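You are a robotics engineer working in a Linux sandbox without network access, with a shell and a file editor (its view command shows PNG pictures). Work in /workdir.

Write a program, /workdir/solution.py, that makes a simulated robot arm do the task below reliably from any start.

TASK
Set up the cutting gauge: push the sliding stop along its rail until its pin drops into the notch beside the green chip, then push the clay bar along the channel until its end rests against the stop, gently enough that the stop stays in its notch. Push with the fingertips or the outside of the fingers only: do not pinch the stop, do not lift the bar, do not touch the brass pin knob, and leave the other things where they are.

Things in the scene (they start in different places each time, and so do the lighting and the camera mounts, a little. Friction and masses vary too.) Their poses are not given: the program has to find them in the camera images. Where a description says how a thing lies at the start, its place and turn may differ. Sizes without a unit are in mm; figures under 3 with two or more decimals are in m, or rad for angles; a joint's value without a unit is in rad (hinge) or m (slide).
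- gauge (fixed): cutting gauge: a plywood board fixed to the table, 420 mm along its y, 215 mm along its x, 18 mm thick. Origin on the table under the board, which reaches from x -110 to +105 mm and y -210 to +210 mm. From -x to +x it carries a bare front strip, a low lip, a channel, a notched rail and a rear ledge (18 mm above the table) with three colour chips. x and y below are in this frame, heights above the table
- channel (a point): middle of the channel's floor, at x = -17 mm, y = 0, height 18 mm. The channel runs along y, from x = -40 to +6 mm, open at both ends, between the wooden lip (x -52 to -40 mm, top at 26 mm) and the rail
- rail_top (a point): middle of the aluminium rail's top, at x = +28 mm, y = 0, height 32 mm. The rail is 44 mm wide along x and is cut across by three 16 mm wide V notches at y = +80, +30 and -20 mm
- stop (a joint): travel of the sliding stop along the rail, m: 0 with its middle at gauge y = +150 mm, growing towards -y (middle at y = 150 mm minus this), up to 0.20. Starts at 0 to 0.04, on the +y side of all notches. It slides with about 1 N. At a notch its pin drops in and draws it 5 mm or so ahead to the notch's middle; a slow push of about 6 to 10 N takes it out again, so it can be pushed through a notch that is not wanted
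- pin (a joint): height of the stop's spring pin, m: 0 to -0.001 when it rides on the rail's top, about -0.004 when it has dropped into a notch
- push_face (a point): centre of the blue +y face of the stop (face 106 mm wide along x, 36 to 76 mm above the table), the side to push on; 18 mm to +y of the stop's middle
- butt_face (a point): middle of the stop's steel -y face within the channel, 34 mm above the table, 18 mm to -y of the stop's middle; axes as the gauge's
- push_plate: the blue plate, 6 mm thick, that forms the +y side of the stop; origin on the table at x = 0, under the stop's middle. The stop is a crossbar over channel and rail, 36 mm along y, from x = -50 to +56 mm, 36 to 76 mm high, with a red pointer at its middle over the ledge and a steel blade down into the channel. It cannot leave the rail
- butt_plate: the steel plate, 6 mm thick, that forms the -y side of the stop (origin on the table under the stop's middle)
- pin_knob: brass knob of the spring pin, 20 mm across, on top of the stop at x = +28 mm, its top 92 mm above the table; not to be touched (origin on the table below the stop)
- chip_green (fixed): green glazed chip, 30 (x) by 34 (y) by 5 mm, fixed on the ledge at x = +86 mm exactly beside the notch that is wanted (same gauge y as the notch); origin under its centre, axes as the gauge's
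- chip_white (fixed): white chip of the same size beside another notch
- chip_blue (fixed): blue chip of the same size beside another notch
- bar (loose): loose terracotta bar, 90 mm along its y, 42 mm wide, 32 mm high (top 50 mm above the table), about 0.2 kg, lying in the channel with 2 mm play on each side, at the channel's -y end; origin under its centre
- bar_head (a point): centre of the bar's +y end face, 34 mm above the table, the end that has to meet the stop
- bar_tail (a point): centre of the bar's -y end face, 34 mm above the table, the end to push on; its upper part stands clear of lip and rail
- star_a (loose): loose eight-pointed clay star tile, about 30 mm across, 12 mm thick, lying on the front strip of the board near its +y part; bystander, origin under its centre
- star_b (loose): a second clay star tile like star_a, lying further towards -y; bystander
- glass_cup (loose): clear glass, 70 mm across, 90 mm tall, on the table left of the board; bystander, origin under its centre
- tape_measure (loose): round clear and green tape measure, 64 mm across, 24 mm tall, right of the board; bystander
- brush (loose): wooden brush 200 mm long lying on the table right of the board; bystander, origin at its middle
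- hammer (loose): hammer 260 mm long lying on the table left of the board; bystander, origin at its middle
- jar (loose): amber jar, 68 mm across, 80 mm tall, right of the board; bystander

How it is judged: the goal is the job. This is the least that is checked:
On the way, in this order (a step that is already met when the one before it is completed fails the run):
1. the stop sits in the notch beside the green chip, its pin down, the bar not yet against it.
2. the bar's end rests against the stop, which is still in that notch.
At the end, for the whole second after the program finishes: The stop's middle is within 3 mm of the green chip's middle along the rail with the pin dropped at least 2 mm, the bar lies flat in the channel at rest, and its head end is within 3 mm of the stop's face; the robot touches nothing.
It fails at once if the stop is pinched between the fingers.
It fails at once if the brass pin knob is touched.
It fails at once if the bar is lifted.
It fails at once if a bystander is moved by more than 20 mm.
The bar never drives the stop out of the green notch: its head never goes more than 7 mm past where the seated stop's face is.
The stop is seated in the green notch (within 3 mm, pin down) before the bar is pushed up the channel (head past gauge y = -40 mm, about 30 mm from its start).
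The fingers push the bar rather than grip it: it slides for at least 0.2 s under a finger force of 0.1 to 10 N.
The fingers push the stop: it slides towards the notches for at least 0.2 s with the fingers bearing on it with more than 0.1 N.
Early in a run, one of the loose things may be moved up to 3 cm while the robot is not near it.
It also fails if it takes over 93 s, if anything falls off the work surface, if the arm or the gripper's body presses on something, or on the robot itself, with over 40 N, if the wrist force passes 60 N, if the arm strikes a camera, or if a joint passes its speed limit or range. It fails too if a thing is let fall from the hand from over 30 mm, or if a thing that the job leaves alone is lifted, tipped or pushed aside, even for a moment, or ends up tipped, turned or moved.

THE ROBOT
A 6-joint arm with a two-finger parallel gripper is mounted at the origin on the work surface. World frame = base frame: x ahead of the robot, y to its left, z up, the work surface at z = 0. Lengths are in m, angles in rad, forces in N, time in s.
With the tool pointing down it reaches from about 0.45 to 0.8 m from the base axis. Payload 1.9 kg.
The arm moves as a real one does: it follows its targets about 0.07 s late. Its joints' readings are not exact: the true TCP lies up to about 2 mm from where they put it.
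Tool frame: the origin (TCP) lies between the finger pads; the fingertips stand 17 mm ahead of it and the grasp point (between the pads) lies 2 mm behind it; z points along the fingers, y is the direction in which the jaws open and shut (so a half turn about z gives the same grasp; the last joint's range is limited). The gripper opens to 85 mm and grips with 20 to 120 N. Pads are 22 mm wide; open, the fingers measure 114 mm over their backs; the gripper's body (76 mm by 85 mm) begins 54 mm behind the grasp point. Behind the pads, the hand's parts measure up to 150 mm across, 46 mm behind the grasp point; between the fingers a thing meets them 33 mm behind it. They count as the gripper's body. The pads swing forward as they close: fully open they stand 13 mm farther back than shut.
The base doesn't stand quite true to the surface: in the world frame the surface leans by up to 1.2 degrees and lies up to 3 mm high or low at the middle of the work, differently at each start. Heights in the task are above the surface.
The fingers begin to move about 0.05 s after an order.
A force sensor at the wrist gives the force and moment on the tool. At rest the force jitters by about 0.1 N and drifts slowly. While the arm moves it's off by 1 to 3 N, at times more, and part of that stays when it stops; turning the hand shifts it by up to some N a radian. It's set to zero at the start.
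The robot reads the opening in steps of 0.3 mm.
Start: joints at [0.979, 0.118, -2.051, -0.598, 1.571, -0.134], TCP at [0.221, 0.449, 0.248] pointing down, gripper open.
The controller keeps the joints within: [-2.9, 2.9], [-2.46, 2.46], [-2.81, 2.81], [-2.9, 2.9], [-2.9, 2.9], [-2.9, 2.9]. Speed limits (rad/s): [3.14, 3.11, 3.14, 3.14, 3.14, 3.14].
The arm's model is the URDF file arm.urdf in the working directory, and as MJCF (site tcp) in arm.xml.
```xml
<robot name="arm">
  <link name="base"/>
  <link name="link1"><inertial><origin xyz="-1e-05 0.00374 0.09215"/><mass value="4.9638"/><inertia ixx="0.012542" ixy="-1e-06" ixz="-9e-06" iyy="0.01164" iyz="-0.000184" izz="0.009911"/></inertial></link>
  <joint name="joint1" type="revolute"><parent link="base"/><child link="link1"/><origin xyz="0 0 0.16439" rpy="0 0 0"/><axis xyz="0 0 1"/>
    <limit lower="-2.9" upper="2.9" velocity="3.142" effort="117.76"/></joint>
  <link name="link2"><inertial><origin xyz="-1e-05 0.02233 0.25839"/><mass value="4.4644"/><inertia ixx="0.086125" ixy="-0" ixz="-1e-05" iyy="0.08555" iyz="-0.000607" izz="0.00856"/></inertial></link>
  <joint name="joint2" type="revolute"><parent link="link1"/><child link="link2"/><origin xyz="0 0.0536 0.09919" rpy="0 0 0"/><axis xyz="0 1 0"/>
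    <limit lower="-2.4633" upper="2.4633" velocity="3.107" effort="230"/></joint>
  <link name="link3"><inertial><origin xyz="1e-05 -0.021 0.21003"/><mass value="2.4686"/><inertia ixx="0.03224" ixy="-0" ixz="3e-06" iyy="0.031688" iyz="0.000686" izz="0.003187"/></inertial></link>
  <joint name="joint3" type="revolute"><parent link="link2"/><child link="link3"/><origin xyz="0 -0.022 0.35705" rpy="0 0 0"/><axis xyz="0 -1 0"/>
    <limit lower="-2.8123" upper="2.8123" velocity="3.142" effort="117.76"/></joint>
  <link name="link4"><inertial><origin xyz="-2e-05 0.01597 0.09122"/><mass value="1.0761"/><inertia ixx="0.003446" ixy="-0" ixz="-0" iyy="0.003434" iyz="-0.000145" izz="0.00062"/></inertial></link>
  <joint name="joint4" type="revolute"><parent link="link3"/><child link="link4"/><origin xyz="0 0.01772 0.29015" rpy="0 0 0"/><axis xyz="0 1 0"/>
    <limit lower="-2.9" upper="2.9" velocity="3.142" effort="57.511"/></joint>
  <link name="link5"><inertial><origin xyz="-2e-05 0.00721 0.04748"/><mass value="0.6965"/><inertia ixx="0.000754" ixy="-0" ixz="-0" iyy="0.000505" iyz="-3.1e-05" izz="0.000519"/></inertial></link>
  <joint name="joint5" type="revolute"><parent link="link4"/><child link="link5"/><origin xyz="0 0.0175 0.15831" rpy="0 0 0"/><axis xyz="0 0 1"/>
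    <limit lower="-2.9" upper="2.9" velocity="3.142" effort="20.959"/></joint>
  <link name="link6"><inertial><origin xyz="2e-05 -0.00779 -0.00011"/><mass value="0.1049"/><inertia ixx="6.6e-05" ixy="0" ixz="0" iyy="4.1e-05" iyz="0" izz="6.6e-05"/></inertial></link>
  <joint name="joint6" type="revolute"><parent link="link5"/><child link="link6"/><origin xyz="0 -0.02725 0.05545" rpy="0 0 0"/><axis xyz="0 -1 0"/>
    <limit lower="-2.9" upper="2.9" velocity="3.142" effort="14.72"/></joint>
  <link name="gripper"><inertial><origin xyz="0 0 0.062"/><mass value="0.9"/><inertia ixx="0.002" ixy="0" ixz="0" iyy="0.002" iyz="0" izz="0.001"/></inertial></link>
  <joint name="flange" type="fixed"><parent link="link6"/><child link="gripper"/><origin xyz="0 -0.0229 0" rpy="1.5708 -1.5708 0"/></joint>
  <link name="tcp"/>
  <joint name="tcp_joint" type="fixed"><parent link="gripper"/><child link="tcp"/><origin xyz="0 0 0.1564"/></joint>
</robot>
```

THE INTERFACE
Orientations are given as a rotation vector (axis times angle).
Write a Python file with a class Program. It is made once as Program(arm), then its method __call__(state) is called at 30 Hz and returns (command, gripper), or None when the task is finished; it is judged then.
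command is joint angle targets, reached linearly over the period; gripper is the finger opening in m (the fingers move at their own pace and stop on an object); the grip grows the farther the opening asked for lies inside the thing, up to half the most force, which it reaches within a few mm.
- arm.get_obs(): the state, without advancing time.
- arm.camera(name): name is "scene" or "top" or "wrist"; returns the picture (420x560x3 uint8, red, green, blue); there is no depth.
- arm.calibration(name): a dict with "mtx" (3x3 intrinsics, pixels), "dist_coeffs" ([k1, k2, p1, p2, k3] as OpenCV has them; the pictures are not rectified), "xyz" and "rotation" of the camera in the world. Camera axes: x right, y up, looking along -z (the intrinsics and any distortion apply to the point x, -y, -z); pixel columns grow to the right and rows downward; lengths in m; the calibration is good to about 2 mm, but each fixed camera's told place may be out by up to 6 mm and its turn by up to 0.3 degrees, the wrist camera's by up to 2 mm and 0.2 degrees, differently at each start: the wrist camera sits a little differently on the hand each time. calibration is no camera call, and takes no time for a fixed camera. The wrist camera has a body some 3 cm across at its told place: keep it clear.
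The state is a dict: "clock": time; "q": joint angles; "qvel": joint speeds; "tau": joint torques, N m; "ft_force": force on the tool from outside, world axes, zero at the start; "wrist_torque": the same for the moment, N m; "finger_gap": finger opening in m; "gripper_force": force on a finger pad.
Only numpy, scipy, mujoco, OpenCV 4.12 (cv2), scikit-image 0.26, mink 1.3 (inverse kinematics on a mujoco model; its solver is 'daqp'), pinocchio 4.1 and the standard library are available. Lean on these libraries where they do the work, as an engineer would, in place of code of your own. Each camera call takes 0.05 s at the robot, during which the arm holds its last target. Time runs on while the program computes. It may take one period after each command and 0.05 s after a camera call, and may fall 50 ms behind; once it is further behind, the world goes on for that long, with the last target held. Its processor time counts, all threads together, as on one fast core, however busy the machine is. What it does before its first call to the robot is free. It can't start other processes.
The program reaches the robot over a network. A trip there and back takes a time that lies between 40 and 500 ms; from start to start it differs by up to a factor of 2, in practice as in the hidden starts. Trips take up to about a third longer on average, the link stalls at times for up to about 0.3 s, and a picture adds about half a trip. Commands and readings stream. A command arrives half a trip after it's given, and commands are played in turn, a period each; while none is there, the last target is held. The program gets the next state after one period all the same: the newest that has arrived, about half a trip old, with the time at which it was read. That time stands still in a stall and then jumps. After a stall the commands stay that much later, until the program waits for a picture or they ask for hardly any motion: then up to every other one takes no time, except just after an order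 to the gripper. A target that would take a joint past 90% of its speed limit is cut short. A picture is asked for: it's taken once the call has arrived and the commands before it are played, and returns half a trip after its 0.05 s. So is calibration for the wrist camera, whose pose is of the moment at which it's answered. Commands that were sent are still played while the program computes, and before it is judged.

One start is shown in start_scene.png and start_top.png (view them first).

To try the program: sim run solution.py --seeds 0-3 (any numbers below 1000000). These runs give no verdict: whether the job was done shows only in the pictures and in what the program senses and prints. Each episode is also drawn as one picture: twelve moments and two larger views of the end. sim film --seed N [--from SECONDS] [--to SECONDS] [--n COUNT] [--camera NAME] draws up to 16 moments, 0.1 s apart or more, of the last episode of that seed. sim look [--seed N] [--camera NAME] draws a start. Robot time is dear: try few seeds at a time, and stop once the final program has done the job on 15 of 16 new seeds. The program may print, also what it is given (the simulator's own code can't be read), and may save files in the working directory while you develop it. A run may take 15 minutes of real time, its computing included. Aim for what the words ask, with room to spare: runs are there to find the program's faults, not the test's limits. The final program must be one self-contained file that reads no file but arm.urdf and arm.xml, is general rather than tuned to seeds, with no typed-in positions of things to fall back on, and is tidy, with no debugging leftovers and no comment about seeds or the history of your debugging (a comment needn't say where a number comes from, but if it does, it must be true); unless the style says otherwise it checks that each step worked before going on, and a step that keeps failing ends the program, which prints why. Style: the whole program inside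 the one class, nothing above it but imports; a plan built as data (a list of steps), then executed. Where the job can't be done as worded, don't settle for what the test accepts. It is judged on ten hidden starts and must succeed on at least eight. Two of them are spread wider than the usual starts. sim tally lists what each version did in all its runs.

View /workdir/start_scene.png

View /workdir/start_top.png

```bash
cd /workdir; ls -la; cat arm.xml; sim --help; nproc
```

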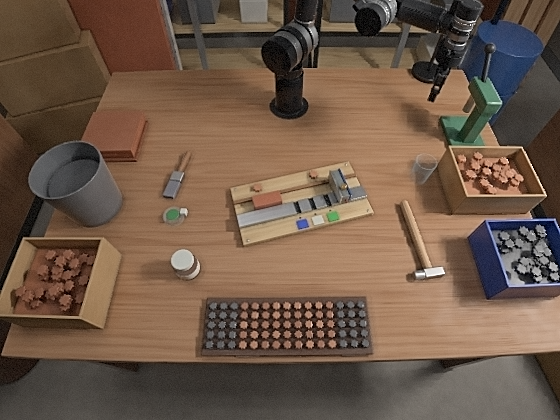

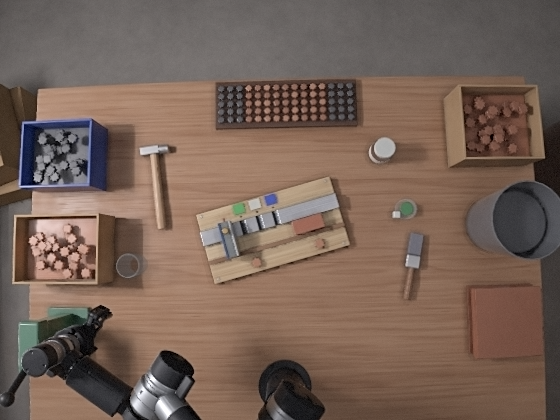

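```text
total 712
drwxr-xr-x  3 agent agent   4096 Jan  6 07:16 .
drwxr-xr-x 23 root  root    4096 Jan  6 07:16 ..
-rw-r--r--  1 agent agent   3038 Jan  1  1970 arm.urdf
-rw-r--r--  1 agent agent   2075 Jan  1  1970 arm.xml
drwxr-xr-x  2 agent agent   4096 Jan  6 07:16 pics
-rw-r--r--  1 agent agent 381918 Jan  1  1970 start_scene.png
-rw-r--r--  1 agent agent 321607 Jan  1  1970 start_top.png
<mujoco model="arm">
  <compiler angle="radian" eulerseq="XYZ"/>
  <worldbody>
    <body name="link1" pos="0 0 0.16439" euler="0 0 0">
      <joint name="joint1" axis="0 0 1" range="-2.9 2.9" armature="2.7"/>
      <inertial pos="-1e-05 0.00374 0.09215" mass="4.9638" fullinertia="0.012542 0.01164 0.009911 -1e-06 -9e-06 -0.000184"/>
      <body name="link2" pos="0 0.0536 0.09919" euler="0 0 0">
        <joint name="joint2" axis="0 1 0" range="-2.4633 2.4633" armature="7.08"/>
        <inertial pos="-1e-05 0.02233 0.25839" mass="4.4644" fullinertia="0.086125 0.08555 0.00856 -0 -1e-05 -0.000607"/>
        <body name="link3" pos="0 -0.022 0.35705" euler="0 0 0">
          <joint name="joint3" axis="0 -1 0" range="-2.8123 2.8123" armature="2.45"/>
          <inertial pos="1e-05 -0.021 0.21003" mass="2.4686" fullinertia="0.03224 0.031688 0.003187 -0 3e-06 0.000686"/>
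          <body name="link4" pos="0 0.01772 0.29015" euler="0 0 0">
            <joint name="joint4" axis="0 1 0" range="-2.9 2.9" armature="0.511"/>
            <inertial pos="-2e-05 0.01597 0.09122" mass="1.0761" fullinertia="0.003446 0.003434 0.00062 -0 -0 -0.000145"/>
            <body name="link5" pos="0 0.0175 0.15831" euler="0 0 0">
              <joint name="joint5" axis="0 0 1" range="-2.9 2.9" armature="0.273"/>
              <inertial pos="-2e-05 0.00721 0.04748" mass="0.6965" fullinertia="0.000754 0.000505 0.000519 -0 -0 -3.1e-05"/>
              <body name="link6" pos="0 -0.02725 0.05545" euler="0 0 0">
                <joint name="joint6" axis="0 -1 0" range="-2.9 2.9" armature="0.228"/>
                <inertial pos="2e-05 -0.00779 -0.00011" mass="0.1049" fullinertia="6.6e-05 4.1e-05 6.6e-05 0 0 0"/>
                <body name="gripper" pos="0 -0.0229 0" euler="1.5708 -1.5708 0">
                  <inertial pos="0 0 0.062" mass="0.9" diaginertia="0.002 0.002 0.001"/>
                  <site name="tcp" pos="0 0 0.1564"/>
                </body>
              </body>
            </body>
          </body>
        </body>
      </body>
    </body>
  </worldbody>
</mujoco>usage: sim [-h] {run,look,film,tally} ...

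positional arguments:
  {run,look,film,tally}

options:
  -h, --help            show this help message and exit
4
```

```bash
cd /workdir; for c in run look film tally; do sim $c --help; done; python -c "
import cv2
a=cv2.imread('start_top.png')[160:300,180:370];b=cv2.imread('start_scene.png')[135:275,205:395]
cv2.imwrite('/tmp/z.png',cv2.resize(cv2.vconcat([a,b]),None,fx=5,fy=5,interpolation=cv2.INTER_CUBIC))"; sim look --seed 1 --camera wrist; ls pics
```

View /tmp/z.png

```text
usage: sim run [-h] [--seeds SEEDS] [--film] program

positional arguments:
  program

options:
  -h, --help     show this help message and exit
  --seeds SEEDS
  --film
usage: sim look [-h] [--seed SEED] [--camera CAMERA]

options:
  -h, --help       show this help message and exit
  --seed SEED
  --camera CAMERA
usage: sim film [-h] [--seed SEED] [--from START] [--to STOP] [--n N]
                [--camera CAMERA]

options:
  -h, --help       show this help message and exit
  --seed SEED
  --from START
  --to STOP
  --n N
  --camera CAMERA
usage: sim tally [-h] [program]

positional arguments:
  program

options:
  -h, --help  show this help message and exit
picture: /workdir/pics/look_1.png
look_1.png
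```

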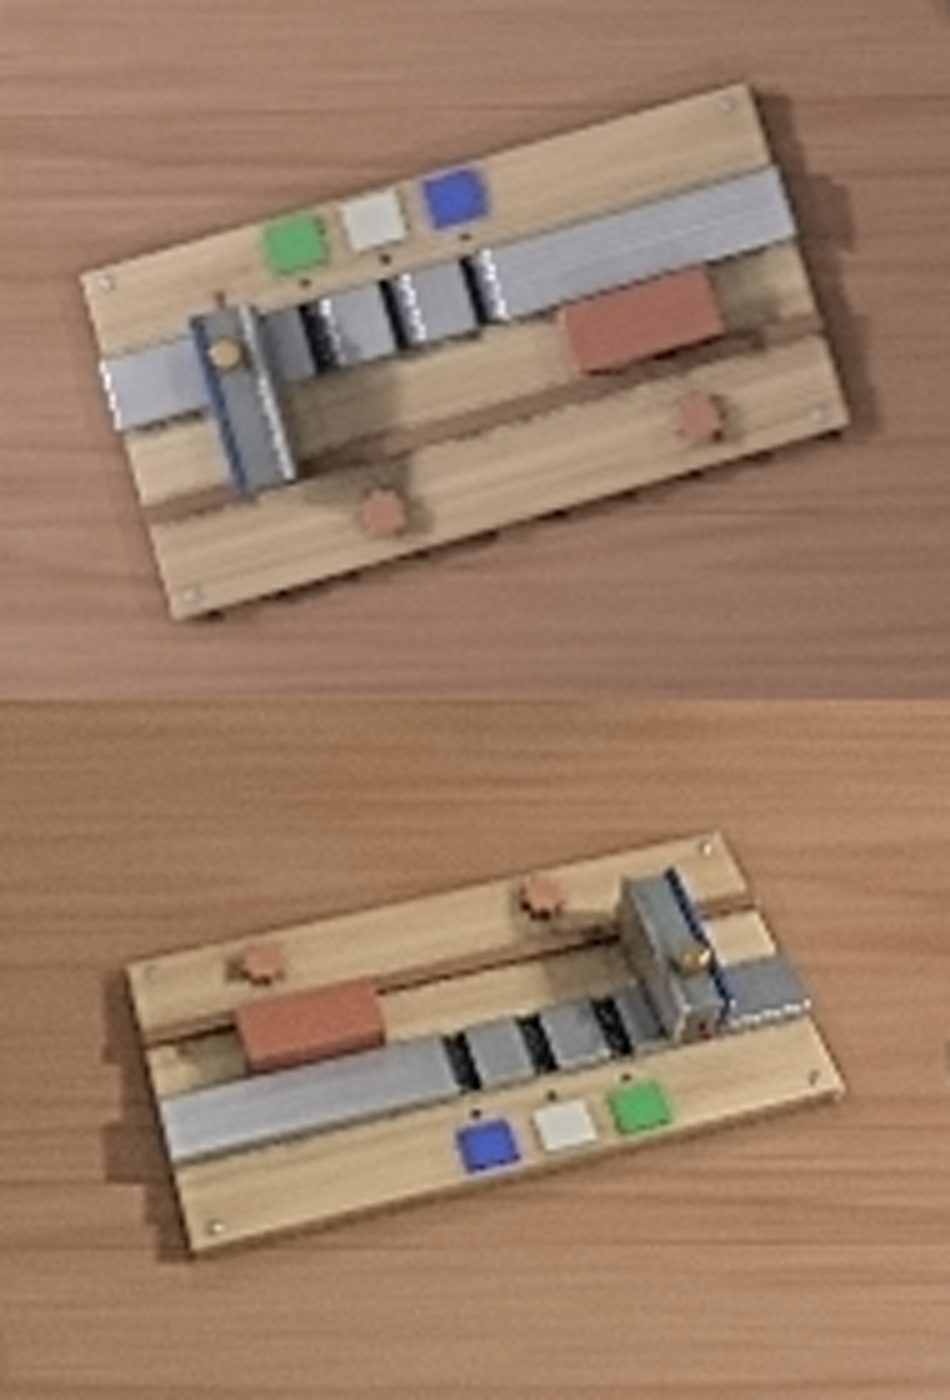

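```bash
cd /workdir; cp pics/look_1.png /tmp/w1.png; for s in 2 3 4 5 6 7; do sim look --seed $s --camera top; done; python -c "
import cv2,numpy as np
I=[cv2.imread(f'pics/look_{s}.png') for s in range(2,8)];print(I[0].shape)
cv2.imwrite('/tmp/z.png',np.vstack([np.hstack(I[:3]),np.hstack(I[3:])]))"
```

View /tmp/z.png

View /tmp/w1.png

```text
picture: /workdir/pics/look_2.png
picture: /workdir/pics/look_3.png
picture: /workdir/pics/look_4.png
picture: /workdir/pics/look_5.png
picture: /workdir/pics/look_6.png
picture: /workdir/pics/look_7.png
(420, 560, 3)
```

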